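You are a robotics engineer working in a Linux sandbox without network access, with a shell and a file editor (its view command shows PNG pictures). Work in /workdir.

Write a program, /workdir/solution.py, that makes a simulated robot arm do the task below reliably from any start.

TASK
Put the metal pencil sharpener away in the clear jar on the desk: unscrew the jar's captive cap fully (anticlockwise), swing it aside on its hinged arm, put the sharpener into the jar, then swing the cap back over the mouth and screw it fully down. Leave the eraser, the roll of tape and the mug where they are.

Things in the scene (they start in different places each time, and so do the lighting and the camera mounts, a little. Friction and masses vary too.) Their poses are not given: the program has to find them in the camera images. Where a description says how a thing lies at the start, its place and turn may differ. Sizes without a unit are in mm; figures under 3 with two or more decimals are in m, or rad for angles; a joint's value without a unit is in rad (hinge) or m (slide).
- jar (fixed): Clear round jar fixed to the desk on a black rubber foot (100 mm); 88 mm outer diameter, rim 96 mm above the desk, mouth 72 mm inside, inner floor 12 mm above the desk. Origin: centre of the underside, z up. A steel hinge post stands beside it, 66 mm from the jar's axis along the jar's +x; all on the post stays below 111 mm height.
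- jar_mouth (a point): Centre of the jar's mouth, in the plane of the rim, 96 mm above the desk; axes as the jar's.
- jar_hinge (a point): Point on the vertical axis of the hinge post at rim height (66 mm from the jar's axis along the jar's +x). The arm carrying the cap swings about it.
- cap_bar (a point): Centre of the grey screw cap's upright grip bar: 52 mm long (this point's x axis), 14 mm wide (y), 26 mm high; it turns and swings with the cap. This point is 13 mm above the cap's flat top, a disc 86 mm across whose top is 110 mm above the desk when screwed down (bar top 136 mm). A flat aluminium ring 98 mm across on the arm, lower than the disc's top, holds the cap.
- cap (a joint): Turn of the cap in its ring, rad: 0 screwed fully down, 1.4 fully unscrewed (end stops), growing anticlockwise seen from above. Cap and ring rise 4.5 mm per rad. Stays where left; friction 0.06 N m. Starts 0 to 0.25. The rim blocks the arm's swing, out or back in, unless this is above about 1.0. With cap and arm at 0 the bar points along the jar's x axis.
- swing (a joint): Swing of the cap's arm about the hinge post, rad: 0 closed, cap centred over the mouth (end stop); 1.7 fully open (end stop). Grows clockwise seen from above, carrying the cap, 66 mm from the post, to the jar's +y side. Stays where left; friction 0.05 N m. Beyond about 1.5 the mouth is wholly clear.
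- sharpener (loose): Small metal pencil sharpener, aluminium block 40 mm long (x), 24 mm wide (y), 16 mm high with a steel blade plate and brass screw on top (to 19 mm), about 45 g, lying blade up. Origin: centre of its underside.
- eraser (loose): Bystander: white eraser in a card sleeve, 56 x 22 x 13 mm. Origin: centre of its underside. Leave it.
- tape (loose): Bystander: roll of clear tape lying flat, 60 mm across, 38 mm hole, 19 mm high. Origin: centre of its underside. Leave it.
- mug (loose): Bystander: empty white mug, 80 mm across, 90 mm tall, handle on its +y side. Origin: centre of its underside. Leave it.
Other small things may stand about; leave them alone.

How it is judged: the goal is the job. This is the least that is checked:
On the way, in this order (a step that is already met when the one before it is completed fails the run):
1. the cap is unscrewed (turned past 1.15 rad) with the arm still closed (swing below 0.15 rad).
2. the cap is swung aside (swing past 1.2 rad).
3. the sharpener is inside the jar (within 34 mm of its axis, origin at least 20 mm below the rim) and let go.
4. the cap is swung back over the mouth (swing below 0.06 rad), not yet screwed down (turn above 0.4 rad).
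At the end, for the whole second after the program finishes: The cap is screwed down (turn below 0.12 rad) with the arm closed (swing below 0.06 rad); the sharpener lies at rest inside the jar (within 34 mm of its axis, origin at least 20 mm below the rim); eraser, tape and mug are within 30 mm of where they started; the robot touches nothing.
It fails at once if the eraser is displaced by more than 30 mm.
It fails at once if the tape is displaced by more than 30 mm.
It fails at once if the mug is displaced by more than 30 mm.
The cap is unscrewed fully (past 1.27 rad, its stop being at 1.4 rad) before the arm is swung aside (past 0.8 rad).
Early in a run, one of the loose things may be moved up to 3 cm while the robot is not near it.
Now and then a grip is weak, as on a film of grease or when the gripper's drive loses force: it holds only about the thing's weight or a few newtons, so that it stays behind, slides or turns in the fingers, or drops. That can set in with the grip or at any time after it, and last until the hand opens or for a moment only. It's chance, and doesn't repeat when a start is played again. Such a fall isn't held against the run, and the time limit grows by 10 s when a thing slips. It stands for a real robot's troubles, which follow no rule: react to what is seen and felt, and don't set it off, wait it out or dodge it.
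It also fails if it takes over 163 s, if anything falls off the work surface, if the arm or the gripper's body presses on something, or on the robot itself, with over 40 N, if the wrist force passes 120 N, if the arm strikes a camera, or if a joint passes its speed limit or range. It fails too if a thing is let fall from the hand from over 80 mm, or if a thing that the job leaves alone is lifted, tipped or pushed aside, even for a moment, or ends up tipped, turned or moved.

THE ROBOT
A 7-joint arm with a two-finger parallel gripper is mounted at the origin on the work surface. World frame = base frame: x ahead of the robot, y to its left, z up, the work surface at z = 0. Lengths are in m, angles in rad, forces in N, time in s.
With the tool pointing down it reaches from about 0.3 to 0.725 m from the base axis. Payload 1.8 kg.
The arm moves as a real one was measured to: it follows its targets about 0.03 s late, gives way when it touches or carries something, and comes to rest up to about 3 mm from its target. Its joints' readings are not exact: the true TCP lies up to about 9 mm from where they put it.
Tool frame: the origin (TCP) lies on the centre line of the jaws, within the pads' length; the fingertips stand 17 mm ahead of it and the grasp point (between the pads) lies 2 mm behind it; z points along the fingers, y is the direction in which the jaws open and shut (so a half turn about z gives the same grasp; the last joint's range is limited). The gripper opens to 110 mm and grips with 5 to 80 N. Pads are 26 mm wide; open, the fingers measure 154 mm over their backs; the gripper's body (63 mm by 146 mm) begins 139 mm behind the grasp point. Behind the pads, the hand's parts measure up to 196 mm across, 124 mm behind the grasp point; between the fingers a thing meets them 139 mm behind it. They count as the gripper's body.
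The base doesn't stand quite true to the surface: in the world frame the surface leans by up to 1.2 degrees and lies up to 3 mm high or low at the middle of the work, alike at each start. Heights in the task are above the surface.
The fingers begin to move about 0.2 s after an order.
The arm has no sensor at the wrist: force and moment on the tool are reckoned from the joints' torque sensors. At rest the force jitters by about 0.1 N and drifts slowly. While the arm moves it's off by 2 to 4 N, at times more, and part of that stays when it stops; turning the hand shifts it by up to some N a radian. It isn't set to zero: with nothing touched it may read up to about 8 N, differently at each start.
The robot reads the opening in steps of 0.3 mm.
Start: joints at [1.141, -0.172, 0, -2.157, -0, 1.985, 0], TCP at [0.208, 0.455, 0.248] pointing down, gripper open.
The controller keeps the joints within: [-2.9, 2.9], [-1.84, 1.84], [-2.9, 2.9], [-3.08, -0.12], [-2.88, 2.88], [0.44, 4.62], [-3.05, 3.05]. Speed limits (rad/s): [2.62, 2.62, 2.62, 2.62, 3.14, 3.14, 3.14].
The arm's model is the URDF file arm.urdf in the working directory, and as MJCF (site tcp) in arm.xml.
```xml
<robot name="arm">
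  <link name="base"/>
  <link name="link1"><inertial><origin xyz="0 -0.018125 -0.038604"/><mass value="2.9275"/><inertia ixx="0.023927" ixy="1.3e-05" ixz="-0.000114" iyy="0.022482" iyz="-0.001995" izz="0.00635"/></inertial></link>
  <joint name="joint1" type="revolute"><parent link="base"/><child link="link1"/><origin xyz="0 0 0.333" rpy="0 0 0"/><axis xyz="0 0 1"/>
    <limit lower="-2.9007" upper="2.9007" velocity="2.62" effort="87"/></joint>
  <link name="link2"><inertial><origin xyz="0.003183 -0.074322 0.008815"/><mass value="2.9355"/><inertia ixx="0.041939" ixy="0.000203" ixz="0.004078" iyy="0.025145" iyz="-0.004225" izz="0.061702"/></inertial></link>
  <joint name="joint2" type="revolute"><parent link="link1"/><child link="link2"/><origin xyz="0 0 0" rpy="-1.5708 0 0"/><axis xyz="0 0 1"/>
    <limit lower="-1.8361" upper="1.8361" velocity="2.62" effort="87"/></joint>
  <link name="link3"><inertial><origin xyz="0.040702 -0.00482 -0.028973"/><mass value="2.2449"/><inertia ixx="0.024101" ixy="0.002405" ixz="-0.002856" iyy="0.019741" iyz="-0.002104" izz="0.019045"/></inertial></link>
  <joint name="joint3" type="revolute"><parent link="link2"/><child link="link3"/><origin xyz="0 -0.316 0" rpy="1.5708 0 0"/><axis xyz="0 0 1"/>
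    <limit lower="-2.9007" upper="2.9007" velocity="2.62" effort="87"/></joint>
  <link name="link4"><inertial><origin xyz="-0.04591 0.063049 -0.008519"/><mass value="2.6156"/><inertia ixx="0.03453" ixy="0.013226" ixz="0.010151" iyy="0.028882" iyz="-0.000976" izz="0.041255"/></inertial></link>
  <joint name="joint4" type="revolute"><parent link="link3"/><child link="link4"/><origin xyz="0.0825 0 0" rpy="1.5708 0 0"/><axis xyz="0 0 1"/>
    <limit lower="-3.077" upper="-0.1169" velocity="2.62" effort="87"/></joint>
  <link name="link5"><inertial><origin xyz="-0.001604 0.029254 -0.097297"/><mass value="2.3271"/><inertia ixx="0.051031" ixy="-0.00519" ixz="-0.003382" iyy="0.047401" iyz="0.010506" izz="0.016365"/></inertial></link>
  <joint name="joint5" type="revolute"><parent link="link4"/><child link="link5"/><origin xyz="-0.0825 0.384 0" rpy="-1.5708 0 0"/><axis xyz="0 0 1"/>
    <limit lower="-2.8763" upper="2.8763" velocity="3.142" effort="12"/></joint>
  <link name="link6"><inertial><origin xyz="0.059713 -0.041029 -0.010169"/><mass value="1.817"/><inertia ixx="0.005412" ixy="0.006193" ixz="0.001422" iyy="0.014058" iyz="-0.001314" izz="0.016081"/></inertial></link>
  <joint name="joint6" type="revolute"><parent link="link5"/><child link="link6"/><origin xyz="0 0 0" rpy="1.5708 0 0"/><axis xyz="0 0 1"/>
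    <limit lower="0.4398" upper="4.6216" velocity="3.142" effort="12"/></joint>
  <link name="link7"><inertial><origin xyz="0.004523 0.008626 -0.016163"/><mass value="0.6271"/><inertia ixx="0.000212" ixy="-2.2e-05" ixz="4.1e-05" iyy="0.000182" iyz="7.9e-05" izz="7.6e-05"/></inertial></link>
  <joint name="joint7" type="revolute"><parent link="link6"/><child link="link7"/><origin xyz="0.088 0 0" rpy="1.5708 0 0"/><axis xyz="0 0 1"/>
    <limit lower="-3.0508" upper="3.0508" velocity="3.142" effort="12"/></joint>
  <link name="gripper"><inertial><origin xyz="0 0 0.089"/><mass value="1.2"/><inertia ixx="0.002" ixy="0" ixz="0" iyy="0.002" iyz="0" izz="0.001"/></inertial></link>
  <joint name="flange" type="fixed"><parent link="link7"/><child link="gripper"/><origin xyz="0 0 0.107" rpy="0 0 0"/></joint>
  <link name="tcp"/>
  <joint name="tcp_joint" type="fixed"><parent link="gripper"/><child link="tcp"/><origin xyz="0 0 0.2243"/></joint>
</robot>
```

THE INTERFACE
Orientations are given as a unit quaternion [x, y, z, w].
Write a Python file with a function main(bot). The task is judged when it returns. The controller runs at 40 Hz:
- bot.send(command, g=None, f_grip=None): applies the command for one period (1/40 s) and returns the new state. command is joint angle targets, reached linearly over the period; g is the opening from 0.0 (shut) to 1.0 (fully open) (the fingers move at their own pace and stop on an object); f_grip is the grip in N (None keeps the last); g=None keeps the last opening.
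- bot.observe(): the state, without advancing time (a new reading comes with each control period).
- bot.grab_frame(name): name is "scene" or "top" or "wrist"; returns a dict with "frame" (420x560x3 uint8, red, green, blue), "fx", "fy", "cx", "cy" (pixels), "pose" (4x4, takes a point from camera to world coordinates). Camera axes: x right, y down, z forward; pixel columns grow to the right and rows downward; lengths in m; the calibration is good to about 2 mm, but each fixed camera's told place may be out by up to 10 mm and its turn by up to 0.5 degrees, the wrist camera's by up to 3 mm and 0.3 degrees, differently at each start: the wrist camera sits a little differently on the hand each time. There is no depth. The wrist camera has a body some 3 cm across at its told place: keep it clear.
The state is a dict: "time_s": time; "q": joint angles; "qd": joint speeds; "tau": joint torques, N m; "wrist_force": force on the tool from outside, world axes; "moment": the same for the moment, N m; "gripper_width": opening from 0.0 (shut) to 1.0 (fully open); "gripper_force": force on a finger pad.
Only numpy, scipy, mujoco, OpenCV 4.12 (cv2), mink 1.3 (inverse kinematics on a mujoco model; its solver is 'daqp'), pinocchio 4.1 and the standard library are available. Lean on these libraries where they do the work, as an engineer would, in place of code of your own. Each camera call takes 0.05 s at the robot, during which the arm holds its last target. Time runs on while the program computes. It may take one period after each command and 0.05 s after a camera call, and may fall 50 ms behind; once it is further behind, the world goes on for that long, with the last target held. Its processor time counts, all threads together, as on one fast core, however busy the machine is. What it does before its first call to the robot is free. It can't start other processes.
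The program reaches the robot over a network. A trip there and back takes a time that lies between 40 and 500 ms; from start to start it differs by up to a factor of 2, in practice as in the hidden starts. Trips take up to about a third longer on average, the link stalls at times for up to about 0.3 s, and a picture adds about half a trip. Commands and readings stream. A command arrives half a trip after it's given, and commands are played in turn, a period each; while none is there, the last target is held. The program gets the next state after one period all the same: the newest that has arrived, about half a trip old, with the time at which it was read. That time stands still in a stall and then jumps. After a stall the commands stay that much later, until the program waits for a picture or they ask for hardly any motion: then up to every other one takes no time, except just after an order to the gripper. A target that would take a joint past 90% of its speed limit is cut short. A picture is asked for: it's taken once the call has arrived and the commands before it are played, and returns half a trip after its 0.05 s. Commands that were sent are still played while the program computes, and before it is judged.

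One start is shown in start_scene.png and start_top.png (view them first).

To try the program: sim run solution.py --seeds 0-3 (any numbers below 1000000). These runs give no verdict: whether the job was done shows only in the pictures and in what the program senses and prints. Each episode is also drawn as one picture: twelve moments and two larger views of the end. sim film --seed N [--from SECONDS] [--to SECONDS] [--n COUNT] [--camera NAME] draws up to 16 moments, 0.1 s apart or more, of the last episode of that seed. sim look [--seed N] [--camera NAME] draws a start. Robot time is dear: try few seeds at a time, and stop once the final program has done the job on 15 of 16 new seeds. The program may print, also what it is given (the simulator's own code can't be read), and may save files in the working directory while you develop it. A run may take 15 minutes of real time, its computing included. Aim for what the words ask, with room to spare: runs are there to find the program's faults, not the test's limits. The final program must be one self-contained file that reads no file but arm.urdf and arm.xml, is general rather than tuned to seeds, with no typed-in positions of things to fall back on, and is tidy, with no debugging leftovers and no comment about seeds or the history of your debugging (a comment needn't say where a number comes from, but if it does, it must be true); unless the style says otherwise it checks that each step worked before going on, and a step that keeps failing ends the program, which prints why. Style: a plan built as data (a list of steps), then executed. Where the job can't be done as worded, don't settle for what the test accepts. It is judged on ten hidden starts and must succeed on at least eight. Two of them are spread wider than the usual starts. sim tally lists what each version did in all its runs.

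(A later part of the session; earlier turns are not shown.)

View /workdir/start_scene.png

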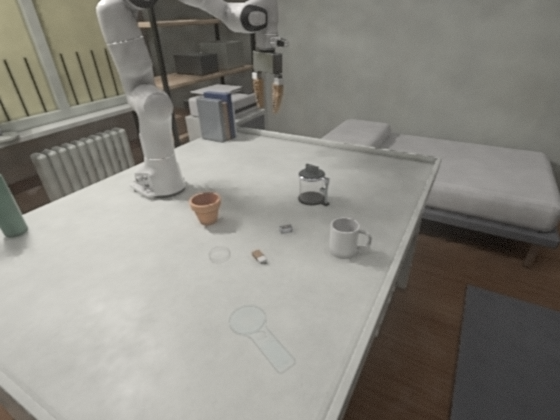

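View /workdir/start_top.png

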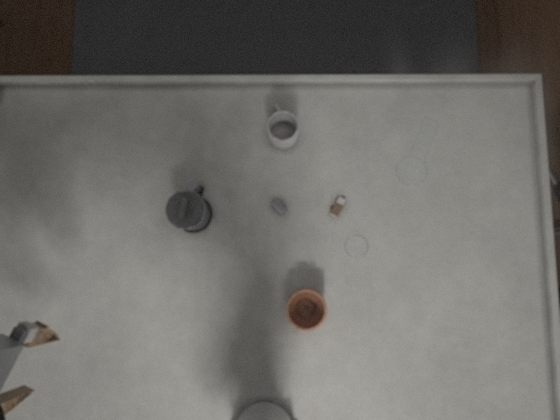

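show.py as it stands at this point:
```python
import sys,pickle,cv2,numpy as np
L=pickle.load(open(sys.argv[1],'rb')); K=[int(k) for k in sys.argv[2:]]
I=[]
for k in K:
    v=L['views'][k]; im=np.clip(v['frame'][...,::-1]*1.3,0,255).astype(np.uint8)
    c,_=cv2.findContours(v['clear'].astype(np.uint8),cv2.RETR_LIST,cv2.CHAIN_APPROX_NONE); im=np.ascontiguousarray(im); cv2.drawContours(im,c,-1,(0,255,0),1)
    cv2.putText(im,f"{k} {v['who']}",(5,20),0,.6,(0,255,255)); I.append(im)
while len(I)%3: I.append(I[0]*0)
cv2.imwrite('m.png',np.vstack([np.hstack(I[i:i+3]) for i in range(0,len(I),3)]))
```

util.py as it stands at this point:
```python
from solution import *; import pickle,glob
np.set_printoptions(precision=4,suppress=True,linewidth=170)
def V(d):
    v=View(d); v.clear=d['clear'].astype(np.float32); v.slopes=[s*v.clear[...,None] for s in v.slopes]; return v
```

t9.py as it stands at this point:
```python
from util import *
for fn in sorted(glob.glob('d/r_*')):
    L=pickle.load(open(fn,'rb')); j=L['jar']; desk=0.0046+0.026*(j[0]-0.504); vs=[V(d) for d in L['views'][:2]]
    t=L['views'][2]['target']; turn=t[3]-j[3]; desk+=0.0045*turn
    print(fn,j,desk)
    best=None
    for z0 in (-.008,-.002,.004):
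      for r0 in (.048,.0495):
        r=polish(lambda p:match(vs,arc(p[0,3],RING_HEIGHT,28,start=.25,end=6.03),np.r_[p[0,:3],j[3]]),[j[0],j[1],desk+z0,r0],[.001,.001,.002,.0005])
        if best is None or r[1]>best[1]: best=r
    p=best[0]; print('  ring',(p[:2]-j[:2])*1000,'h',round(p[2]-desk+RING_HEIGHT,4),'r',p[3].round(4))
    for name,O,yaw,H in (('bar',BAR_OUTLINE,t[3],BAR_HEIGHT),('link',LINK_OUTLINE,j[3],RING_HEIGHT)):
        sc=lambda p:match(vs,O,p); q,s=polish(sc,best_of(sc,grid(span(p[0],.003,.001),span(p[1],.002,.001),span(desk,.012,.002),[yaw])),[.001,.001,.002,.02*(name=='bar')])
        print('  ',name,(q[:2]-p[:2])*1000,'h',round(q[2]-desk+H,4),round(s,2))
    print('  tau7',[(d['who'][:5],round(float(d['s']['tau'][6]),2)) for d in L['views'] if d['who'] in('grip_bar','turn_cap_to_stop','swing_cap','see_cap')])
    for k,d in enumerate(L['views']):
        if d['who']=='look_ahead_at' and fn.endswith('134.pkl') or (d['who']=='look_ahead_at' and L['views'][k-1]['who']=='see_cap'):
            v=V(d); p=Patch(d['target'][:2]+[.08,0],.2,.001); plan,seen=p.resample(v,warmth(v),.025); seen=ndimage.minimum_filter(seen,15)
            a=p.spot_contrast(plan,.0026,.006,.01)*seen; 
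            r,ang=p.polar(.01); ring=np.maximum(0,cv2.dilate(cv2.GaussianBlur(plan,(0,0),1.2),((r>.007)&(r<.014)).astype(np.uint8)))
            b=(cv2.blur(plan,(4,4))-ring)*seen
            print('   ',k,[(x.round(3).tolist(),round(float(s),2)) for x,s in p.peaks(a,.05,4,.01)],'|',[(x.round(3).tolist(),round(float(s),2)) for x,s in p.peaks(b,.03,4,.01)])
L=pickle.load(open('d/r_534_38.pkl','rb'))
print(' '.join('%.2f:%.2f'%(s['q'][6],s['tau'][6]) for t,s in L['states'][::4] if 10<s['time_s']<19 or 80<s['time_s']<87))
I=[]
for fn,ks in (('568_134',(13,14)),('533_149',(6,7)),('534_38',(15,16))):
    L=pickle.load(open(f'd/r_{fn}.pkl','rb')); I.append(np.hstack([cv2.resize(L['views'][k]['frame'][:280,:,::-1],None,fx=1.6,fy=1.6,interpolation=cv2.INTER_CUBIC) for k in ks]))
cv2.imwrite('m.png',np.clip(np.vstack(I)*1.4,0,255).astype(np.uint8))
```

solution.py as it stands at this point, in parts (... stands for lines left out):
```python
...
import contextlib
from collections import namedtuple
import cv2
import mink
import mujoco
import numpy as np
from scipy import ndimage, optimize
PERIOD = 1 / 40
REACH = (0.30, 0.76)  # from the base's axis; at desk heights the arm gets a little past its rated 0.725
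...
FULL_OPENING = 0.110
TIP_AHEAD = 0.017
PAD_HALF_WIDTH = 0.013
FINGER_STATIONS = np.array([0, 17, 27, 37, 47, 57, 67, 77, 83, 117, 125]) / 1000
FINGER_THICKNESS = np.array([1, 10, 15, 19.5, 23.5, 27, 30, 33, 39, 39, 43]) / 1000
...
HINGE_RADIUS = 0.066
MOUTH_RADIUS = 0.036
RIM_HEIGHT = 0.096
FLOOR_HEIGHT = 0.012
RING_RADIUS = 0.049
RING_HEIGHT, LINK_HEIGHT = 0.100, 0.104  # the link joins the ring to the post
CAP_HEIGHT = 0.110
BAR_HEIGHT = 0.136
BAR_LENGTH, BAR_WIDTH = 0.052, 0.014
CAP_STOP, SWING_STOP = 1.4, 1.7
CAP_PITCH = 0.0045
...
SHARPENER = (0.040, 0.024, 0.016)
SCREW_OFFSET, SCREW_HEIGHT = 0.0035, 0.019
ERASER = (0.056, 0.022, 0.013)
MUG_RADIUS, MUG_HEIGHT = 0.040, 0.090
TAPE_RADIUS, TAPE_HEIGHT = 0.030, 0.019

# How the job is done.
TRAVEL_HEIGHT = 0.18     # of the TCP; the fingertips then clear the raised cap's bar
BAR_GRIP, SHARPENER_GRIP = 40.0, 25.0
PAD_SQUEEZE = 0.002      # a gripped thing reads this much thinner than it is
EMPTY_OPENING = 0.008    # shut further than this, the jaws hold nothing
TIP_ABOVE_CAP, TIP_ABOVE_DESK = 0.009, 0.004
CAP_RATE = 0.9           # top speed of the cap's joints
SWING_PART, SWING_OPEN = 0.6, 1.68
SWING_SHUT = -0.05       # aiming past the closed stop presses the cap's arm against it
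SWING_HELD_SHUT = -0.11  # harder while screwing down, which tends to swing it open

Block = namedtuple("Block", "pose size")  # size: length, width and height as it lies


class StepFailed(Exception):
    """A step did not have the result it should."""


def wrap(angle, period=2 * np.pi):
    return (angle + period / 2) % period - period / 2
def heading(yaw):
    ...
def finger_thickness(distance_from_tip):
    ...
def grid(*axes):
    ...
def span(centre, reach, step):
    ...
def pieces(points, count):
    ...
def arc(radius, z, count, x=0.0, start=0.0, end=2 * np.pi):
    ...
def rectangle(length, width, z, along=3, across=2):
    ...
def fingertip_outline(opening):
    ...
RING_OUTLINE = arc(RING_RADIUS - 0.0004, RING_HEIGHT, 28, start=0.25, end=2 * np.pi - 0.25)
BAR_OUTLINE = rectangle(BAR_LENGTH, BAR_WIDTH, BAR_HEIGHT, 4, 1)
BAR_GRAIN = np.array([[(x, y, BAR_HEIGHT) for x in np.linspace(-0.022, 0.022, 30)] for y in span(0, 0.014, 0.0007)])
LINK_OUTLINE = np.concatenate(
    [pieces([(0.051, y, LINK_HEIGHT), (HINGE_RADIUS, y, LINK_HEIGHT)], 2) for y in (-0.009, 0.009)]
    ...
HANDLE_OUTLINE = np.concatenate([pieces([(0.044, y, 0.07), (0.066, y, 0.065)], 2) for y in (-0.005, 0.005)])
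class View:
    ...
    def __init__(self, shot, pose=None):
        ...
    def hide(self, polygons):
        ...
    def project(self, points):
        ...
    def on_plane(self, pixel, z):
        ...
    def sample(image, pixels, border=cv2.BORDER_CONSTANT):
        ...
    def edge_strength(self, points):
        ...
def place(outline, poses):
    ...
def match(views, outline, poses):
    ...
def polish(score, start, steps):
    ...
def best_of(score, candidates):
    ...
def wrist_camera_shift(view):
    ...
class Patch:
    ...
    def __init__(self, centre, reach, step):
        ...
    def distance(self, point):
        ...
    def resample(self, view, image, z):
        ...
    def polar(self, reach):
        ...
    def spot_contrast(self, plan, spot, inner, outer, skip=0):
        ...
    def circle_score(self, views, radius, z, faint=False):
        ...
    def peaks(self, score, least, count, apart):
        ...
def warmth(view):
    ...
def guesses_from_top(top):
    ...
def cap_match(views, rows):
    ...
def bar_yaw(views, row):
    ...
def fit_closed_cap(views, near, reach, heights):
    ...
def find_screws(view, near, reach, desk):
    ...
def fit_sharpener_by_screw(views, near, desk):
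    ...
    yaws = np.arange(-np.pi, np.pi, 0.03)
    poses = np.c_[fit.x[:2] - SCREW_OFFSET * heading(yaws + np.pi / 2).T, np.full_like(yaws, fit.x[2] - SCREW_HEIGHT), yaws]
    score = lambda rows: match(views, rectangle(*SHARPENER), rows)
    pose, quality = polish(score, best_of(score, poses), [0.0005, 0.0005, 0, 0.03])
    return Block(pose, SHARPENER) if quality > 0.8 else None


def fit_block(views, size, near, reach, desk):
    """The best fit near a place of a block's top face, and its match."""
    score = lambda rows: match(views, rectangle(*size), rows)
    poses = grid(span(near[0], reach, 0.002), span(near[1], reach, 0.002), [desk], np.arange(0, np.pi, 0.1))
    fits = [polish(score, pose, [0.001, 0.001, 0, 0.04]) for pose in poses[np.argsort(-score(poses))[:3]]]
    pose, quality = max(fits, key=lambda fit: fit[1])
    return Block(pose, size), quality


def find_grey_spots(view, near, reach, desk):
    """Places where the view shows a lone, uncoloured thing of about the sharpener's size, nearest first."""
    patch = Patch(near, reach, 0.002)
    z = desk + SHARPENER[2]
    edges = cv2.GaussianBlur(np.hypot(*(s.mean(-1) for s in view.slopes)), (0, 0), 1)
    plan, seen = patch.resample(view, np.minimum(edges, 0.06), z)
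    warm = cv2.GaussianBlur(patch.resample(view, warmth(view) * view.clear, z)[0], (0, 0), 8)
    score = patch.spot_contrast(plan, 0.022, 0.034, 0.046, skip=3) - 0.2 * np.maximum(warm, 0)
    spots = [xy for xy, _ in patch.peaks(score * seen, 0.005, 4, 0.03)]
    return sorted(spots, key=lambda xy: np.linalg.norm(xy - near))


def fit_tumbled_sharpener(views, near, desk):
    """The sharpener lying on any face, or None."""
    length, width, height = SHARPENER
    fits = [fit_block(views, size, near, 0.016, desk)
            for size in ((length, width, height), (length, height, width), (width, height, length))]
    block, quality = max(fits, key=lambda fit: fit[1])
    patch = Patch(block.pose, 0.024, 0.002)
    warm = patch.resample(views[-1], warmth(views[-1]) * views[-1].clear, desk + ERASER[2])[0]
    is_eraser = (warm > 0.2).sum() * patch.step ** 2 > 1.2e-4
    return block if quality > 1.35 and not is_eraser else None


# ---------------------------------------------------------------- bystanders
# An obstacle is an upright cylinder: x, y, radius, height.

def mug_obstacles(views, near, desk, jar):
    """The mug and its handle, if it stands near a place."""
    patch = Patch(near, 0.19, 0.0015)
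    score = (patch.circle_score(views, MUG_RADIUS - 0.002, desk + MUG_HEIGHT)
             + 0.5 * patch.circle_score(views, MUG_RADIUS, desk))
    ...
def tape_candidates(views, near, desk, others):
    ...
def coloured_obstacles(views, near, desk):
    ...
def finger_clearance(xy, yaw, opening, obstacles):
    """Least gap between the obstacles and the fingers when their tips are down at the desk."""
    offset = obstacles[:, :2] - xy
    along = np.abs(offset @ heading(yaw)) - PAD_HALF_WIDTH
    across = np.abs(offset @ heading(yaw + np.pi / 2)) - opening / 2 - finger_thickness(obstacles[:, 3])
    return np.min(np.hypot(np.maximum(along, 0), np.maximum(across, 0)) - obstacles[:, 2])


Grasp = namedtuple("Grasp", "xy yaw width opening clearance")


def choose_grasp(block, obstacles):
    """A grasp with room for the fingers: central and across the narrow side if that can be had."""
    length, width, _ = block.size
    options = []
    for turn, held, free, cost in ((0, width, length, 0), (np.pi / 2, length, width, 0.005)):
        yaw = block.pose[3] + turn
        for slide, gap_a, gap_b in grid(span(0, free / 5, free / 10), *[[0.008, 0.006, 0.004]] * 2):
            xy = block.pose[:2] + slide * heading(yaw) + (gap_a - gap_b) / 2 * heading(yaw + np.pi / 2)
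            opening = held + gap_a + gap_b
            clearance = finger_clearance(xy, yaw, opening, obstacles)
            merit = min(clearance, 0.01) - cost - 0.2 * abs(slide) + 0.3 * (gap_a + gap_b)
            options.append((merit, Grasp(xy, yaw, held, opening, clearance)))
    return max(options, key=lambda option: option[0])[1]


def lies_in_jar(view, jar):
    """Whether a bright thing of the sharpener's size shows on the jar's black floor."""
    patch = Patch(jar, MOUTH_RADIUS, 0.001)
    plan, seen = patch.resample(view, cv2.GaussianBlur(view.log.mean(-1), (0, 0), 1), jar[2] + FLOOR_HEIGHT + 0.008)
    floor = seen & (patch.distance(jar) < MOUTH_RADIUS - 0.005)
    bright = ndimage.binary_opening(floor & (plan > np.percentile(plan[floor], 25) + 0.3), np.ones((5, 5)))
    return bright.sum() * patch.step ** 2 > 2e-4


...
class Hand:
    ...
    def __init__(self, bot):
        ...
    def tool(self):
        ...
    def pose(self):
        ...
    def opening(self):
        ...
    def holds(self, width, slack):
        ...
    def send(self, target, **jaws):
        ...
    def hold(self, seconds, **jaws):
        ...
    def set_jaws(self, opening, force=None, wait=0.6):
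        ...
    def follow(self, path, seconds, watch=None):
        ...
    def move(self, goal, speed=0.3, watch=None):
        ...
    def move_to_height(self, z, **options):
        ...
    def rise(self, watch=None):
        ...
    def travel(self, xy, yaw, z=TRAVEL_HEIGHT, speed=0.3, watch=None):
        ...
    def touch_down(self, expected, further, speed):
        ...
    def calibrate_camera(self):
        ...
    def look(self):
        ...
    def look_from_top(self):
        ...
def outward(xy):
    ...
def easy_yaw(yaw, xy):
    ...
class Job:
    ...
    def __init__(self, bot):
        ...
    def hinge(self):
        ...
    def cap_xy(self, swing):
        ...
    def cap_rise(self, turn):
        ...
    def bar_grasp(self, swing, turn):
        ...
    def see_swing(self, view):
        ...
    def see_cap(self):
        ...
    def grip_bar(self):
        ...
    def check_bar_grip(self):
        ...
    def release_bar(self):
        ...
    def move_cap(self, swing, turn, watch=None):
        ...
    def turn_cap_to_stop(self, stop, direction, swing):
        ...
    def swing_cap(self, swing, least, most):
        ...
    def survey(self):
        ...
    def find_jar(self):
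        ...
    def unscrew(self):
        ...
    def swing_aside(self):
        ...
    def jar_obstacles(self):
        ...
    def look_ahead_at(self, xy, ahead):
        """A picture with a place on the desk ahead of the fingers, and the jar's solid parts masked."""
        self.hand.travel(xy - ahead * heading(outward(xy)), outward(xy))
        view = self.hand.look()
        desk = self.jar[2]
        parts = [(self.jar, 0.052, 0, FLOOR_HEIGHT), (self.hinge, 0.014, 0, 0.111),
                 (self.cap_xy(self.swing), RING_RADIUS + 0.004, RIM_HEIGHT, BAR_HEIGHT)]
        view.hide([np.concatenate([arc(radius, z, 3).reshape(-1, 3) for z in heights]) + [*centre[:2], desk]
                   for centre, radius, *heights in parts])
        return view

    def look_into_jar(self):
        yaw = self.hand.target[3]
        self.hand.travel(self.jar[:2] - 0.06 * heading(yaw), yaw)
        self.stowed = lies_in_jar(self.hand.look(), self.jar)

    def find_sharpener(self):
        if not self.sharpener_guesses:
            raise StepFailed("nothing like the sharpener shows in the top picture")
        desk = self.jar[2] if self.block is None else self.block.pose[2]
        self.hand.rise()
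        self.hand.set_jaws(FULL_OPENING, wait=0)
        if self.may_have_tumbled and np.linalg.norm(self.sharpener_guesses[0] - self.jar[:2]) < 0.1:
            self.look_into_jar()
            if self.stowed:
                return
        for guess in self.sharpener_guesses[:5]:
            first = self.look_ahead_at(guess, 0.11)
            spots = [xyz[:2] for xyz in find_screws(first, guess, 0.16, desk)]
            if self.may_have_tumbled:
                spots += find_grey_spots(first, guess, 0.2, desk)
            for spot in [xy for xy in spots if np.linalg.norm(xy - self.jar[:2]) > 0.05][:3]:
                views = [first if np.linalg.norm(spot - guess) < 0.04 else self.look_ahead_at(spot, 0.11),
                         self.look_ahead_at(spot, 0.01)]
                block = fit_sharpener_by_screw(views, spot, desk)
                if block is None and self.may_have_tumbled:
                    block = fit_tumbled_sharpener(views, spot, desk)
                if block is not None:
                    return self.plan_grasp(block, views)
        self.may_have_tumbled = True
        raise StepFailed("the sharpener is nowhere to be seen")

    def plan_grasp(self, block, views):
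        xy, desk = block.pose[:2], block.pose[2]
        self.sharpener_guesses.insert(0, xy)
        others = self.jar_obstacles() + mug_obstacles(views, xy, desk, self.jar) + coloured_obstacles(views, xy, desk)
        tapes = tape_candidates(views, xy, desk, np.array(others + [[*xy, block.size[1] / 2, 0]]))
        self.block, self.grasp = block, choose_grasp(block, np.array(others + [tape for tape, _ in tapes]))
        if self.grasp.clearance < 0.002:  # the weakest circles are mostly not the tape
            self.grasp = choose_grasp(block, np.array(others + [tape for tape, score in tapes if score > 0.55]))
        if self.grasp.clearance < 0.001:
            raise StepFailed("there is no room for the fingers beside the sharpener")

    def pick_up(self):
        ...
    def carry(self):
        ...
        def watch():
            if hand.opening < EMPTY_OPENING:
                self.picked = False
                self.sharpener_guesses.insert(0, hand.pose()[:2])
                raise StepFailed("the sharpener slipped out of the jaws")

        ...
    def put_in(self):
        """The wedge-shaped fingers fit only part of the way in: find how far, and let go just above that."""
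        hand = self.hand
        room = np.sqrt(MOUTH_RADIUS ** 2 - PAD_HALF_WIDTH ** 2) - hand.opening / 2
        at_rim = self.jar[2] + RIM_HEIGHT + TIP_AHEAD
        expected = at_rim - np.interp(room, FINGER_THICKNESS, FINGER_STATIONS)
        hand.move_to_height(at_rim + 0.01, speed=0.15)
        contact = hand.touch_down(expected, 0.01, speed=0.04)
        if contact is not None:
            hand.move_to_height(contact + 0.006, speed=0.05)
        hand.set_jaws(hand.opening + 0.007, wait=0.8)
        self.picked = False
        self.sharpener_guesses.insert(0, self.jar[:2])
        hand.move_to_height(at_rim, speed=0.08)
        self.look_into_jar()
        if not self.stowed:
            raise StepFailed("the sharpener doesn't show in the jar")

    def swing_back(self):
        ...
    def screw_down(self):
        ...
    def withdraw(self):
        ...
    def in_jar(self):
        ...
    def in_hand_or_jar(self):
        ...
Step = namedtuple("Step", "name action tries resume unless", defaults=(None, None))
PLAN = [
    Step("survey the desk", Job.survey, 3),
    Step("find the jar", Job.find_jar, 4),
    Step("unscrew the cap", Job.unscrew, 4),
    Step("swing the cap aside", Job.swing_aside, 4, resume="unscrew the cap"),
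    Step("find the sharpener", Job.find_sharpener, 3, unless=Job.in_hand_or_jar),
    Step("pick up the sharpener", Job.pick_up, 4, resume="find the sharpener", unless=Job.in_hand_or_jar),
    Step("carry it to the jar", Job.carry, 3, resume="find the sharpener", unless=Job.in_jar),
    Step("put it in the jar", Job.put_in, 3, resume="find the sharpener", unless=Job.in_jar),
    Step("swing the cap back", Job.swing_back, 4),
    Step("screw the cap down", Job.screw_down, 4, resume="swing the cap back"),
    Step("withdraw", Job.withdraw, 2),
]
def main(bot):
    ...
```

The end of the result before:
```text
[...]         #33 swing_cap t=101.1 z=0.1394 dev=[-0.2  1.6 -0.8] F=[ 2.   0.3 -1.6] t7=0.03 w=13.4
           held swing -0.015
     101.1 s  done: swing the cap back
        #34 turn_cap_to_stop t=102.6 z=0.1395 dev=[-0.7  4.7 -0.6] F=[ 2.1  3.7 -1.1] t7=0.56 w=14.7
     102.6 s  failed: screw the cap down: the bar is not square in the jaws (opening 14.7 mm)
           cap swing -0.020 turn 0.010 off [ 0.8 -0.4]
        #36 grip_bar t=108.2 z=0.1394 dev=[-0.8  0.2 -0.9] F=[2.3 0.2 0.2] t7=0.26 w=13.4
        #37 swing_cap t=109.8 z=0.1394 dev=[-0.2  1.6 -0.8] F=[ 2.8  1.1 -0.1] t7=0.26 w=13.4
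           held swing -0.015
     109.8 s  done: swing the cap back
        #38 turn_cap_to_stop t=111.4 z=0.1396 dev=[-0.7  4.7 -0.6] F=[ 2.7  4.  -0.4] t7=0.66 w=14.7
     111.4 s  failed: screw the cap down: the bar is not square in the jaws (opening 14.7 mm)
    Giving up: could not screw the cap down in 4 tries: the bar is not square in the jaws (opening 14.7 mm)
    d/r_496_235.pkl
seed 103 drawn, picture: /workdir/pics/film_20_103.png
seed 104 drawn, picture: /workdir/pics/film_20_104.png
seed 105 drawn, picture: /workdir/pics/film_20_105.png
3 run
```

```bash
cd /workdir; python show.py d/r_454_74.pkl 19 20 21 22 31 32; cp m.png m2.png;  python show.py d/r_633_212.pkl 11 12 13 37 38 39; python -c "
import cv2,numpy as np
cv2.imwrite('m.png',np.vstack([cv2.imread('m2.png'),cv2.imread('m.png')]))"
```

View /workdir/m.png

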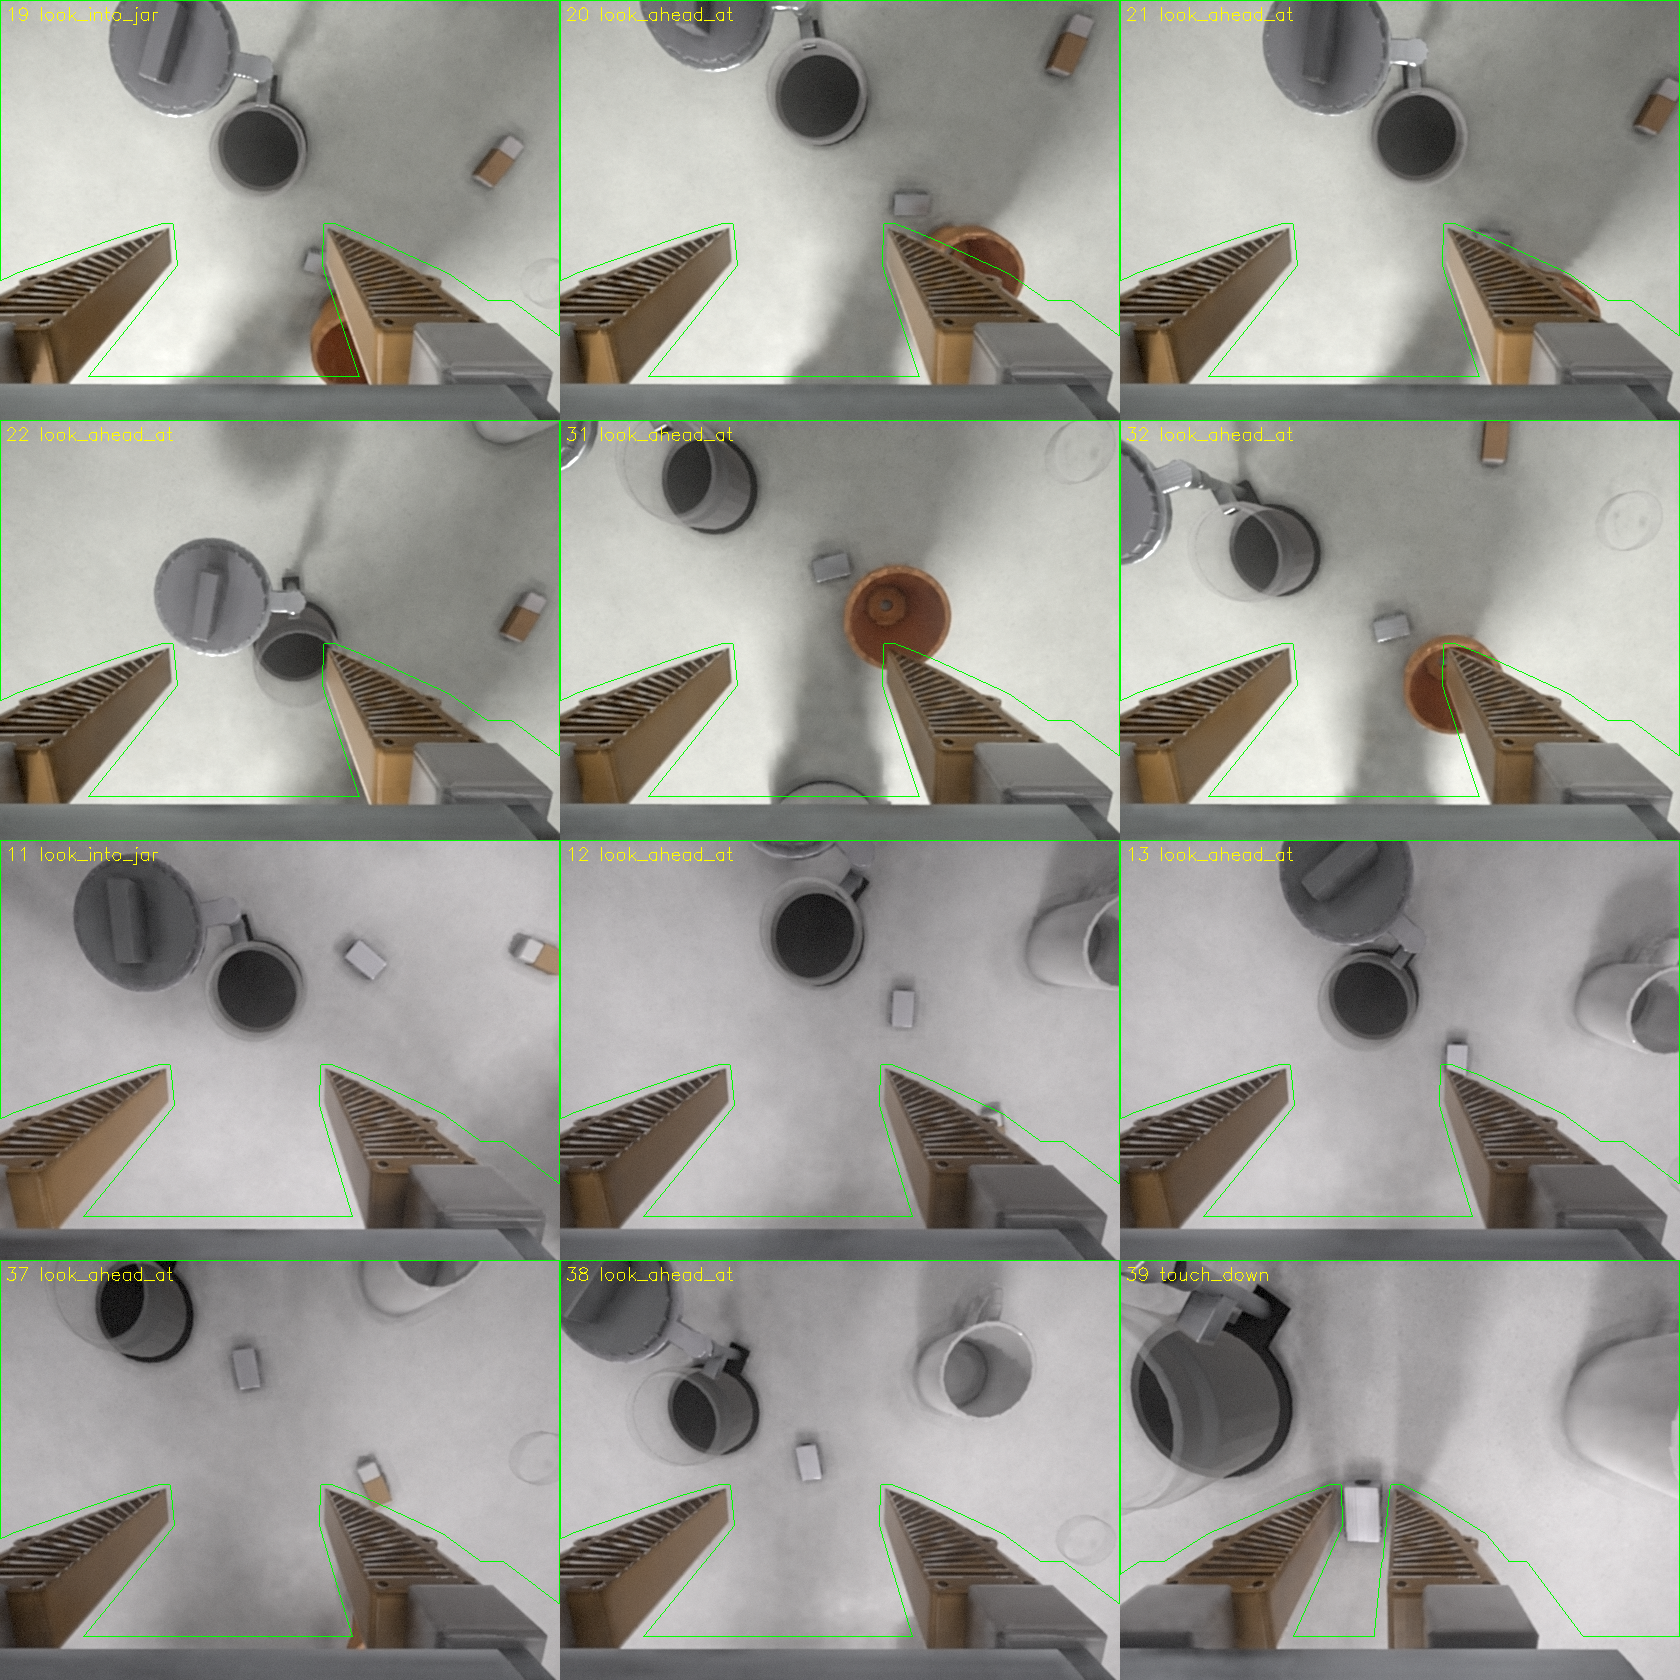

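```bash
cd /workdir; python - <<'E'
exec(open('ed.py').read())
between("def fit_block(","# ---------------------------------------------------------------- bystanders",'''def fit_block(views, size, near, reach, desk):
    """The best fit near a place of a block's top face, and its match."""
    outline = rectangle(*size)
    score = lambda rows: match(views, outline, rows)
    poses = grid(span(near[0], reach, 0.002), span(near[1], reach, 0.002), [desk], np.arange(0, np.pi, 0.13))
    fits = [polish(score, pose, [0.001, 0.001, 0, 0.04]) for pose in poses[np.argsort(-score(poses))[:2]]]
    pose, quality = max(fits, key=lambda fit: fit[1])
    return Block(pose, size), quality


def fit_tumbled_sharpener(views, near, desk):
    """The sharpener lying on any face, or None, and its match."""
    length, width, height = SHARPENER
    fits = [fit_block(views, size, near, 0.012, desk)
            for size in ((length, width, height), (length, height, width), (width, height, length))]
    block, quality = max(fits, key=lambda fit: fit[1] + 100 * fit[0].size[0] * fit[0].size[1])  # small faces fit easily
    patch = Patch(block.pose, 0.024, 0.002)
    warm = patch.resample(views[-1], warmth(views[-1]) * views[-1].clear, desk + ERASER[2])[0]
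    is_eraser = (warm > 0.2).sum() * patch.step ** 2 > 1.2e-4
    return (block if quality > 1.35 and not is_eraser else None), quality


def find_grey_blocks(view, near, reach, desk):
    """Places where the view shows a lone, uncoloured block of the sharpener's size, best first."""
    patch = Patch(near, reach, 0.002)
    z = desk + SHARPENER[2]
    edges = cv2.GaussianBlur(np.hypot(*(s.mean(-1) for s in view.slopes)), (0, 0), 1)
    plan, seen = patch.resample(view, np.minimum(edges, 0.06), z)
    warm = cv2.GaussianBlur(patch.resample(view, warmth(view) * view.clear, z)[0], (0, 0), 6)
    score = patch.spot_contrast(plan, 0.022, 0.034, 0.046, skip=3) - 0.2 * np.maximum(warm, 0)
    spots = patch.peaks(score * ndimage.minimum_filter(seen, 11), 0.004, 5, 0.03)
    fits = sorted((fit_tumbled_sharpener([view], xy, desk) for xy, _ in spots), key=lambda fit: -fit[1])
    return [block.pose[:2] for block, _ in fits if block is not None]


''')
rep("find_grey_spots(first, guess, 0.2, desk)","find_grey_blocks(first, guess, 0.22, desk)")
rep("                    block = fit_tumbled_sharpener(views, spot, desk)","                    block, _ = fit_tumbled_sharpener(views, spot, desk)")
rep("""            if self.may_have_tumbled:
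                spots +=""","""            if self.may_have_tumbled and not spots:
                spots =""")
rep("""                self.sharpener_guesses.insert(0, hand.pose()[:2])
""","""                self.search_around(hand.pose()[:2])
""")
rep("""        self.sharpener_guesses.insert(0, self.jar[:2])
""","""        self.search_around(self.jar[:2])
""")
rep("""    def find_sharpener(self):""",'''    def search_around(self, xy):
        """The sharpener has fallen here, and may have bounced some way."""
        self.picked = False
        self.sharpener_guesses = [xy + r * heading(outward(xy)) for r in (0, -0.13, 0.13)] + self.sharpener_guesses

    def find_sharpener(self):''')
rep("""                self.picked = False
                self.search_around""","""                self.search_around""")
rep("""        self.picked = False
        self.search_around(self.jar""","""        self.search_around(self.jar""")
rep("""        parts = [(self.jar, 0.052, 0, FLOOR_HEIGHT), (self.hinge, 0.014, 0, 0.111),
""","""        parts = [(self.jar, 0.053, 0, FLOOR_HEIGHT), (self.hinge, 0.016, 0, 0.111),
""")
between("def choose_grasp","def lies_in_jar",'''def choose_grasp(block, obstacles):
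    """A grasp with room for the fingers: central, square and across the narrow side if that can be had."""
    length, width, _ = block.size
    options = []
    for turn, held, free, cost in ((0, width, length, 0), (np.pi / 2, length, width, 0.005)):
        gaps = [0.008, 0.006, 0.004]
        for skew, slide, gap_a, gap_b in grid(span(0, 0.3, 0.15), span(0, free / 5, free / 10), gaps, gaps):
            yaw = block.pose[3] + turn + skew
            xy = block.pose[:2] + slide * heading(yaw) + (gap_a - gap_b) / 2 * heading(yaw + np.pi / 2)
            opening = held * np.cos(skew) + free * abs(np.sin(skew)) + gap_a + gap_b
            clearance = finger_clearance(xy, yaw, opening, obstacles)
            merit = min(clearance, 0.01) - cost - 0.02 * abs(skew) - 0.2 * abs(slide) + 0.3 * (gap_a + gap_b)
            options.append((merit - (clearance < LEAST_CLEARANCE), Grasp(xy, yaw, held, opening, clearance)))
    return max(options, key=lambda option: option[0])[1]


''')
rep("if self.grasp.clearance < 0.002:","if self.grasp.clearance < LEAST_CLEARANCE:")
rep("if self.grasp.clearance < 0.001:","if self.grasp.clearance < LEAST_CLEARANCE:")
rep("EMPTY_OPENING = 0.008","LEAST_CLEARANCE = 0.002  # between a finger and a thing to be left alone\nEMPTY_OPENING = 0.008")
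rep('''Grasp = namedtuple("Grasp", "xy yaw width opening clearance")


''','')
rep("""as it lies
""","""as it lies
Grasp = namedtuple("Grasp", "xy yaw width opening clearance")
""")
save()
E
cat > t13.py <<'E'
from util import *; import time,solution
for fn,ks in (('454_74',(20,21,22,23,24,25,27,30,31)),('633_212',(12,13,15,17,19,22,26,33,37)),('496_235',(16,))):
    L=pickle.load(open(f'd/r_{fn}.pkl','rb')); b=L['block'][0]; print(fn,b)
    for k in ks:
        d=L['views'][k]; t=time.time(); g=d['target'][:2]+.11*heading(d['target'][3])
        r=find_grey_blocks(V(d),g,.22,b[2]); print('  ',k,np.round(r,3).tolist(),[round(float(fit_tumbled_sharpener([V(d)],x,b[2])[1]),2) for x in r],round(time.time()-t,1))
L=pickle.load(open(f'd/r_454_74.pkl','rb')); vs=[V(L['views'][k]) for k in (31,32)]; b=Block(*L['block'])
o=coloured_obstacles(vs,b.pose[:2],b.pose[2]); t=time.time(); print(choose_grasp(b,np.array(o)),b,time.time()-t)
E
python t13.py
```

```text
454_74 [ 0.3586 -0.049  -0.0004  1.7272]
   20 [[0.515, 0.089], [0.509, 0.19], [0.444, 0.031], [0.359, -0.047], [0.515, 0.137]] [2.18, 1.82, 1.77, 1.71, 1.49] 2.4
   21 [[0.51, 0.093], [0.438, 0.043]] [2.31, 1.51] 1.5
   22 [[0.524, 0.094], [0.458, 0.109], [0.483, 0.054], [0.423, 0.071], [0.438, 0.171]] [2.2, 2.09, 1.88, 1.46, 1.41] 2.3
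   23 [[0.474, 0.039], [0.426, 0.054], [0.509, 0.094], [0.359, -0.045], [0.508, 0.149]] [1.99, 2.01, 1.95, 1.74, 1.65] 2.3
   24 [[0.518, 0.086], [0.441, 0.037], [0.516, 0.144], [0.368, -0.034]] [2.17, 1.99, 1.66, 1.61] 2.0
   25 [[0.464, 0.032], [0.509, 0.093], [0.554, 0.207], [0.53, 0.204]] [2.07, 2.01, 1.58, 1.44] 2.1
   27 [] [] 0.5
   30 [[0.445, 0.016]] [1.72] 1.3
   31 [[0.358, -0.047], [0.477, 0.044], [0.447, 0.095], [0.427, 0.036], [0.506, 0.185]] [1.88, 1.68, 1.62, 1.6, 1.49] 2.3
633_212 [0.595  0.1004 0.0027 0.3087]
   12 [[0.689, 0.196], [0.595, 0.101], [0.617, 0.176], [0.617, 0.255]] [2.36, 1.96, 1.84, 1.57] 1.9
   13 [[0.676, 0.218], [0.594, 0.101], [0.606, 0.238], [0.61, 0.185]] [2.33, 1.6, 1.47, 1.46] 1.9
   15 [[0.7, 0.19], [0.598, 0.23], [0.604, 0.24], [0.595, 0.101], [0.624, 0.178]] [2.18, 2.01, 2.01, 1.91, 1.58] 2.1
   17 [[0.693, 0.198], [0.595, 0.1], [0.624, 0.18], [0.725, -0.057], [0.609, 0.238]] [2.16, 2.07, 1.95, 1.56, 1.51] 2.0
   19 [] [] 1.0
   22 [] [] 0.9
   26 [] [] 1.0
   33 [[0.649, 0.161], [0.756, -0.039], [0.594, 0.099]] [2.11, 1.58, 1.42] 1.6
   37 [[0.644, 0.233], [0.595, 0.1], [0.607, 0.177], [0.704, -0.073]] [2.14, 2.04, 1.86, 1.45] 1.9
496_235 [0.4369 0.0992 0.0019 0.9931]
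   16 [[0.555, 0.237], [0.479, 0.198], [0.496, 0.193], [0.438, 0.102], [0.477, 0.262]] [2.62, 2.15, 2.08, 1.92, 1.82] 2.1
Grasp(xy=array([ 0.3597, -0.041 ]), yaw=np.float64(1.4271843720314596), width=0.024, opening=np.float64(0.05074888400546813), clearance=np.float64(0.006488981383631372)) Block(pose=array([ 0.3586, -0.049 , -0.0004,  1.7272]), size=(0.04, 0.024, 0.016)) 0.07332944869995117
```

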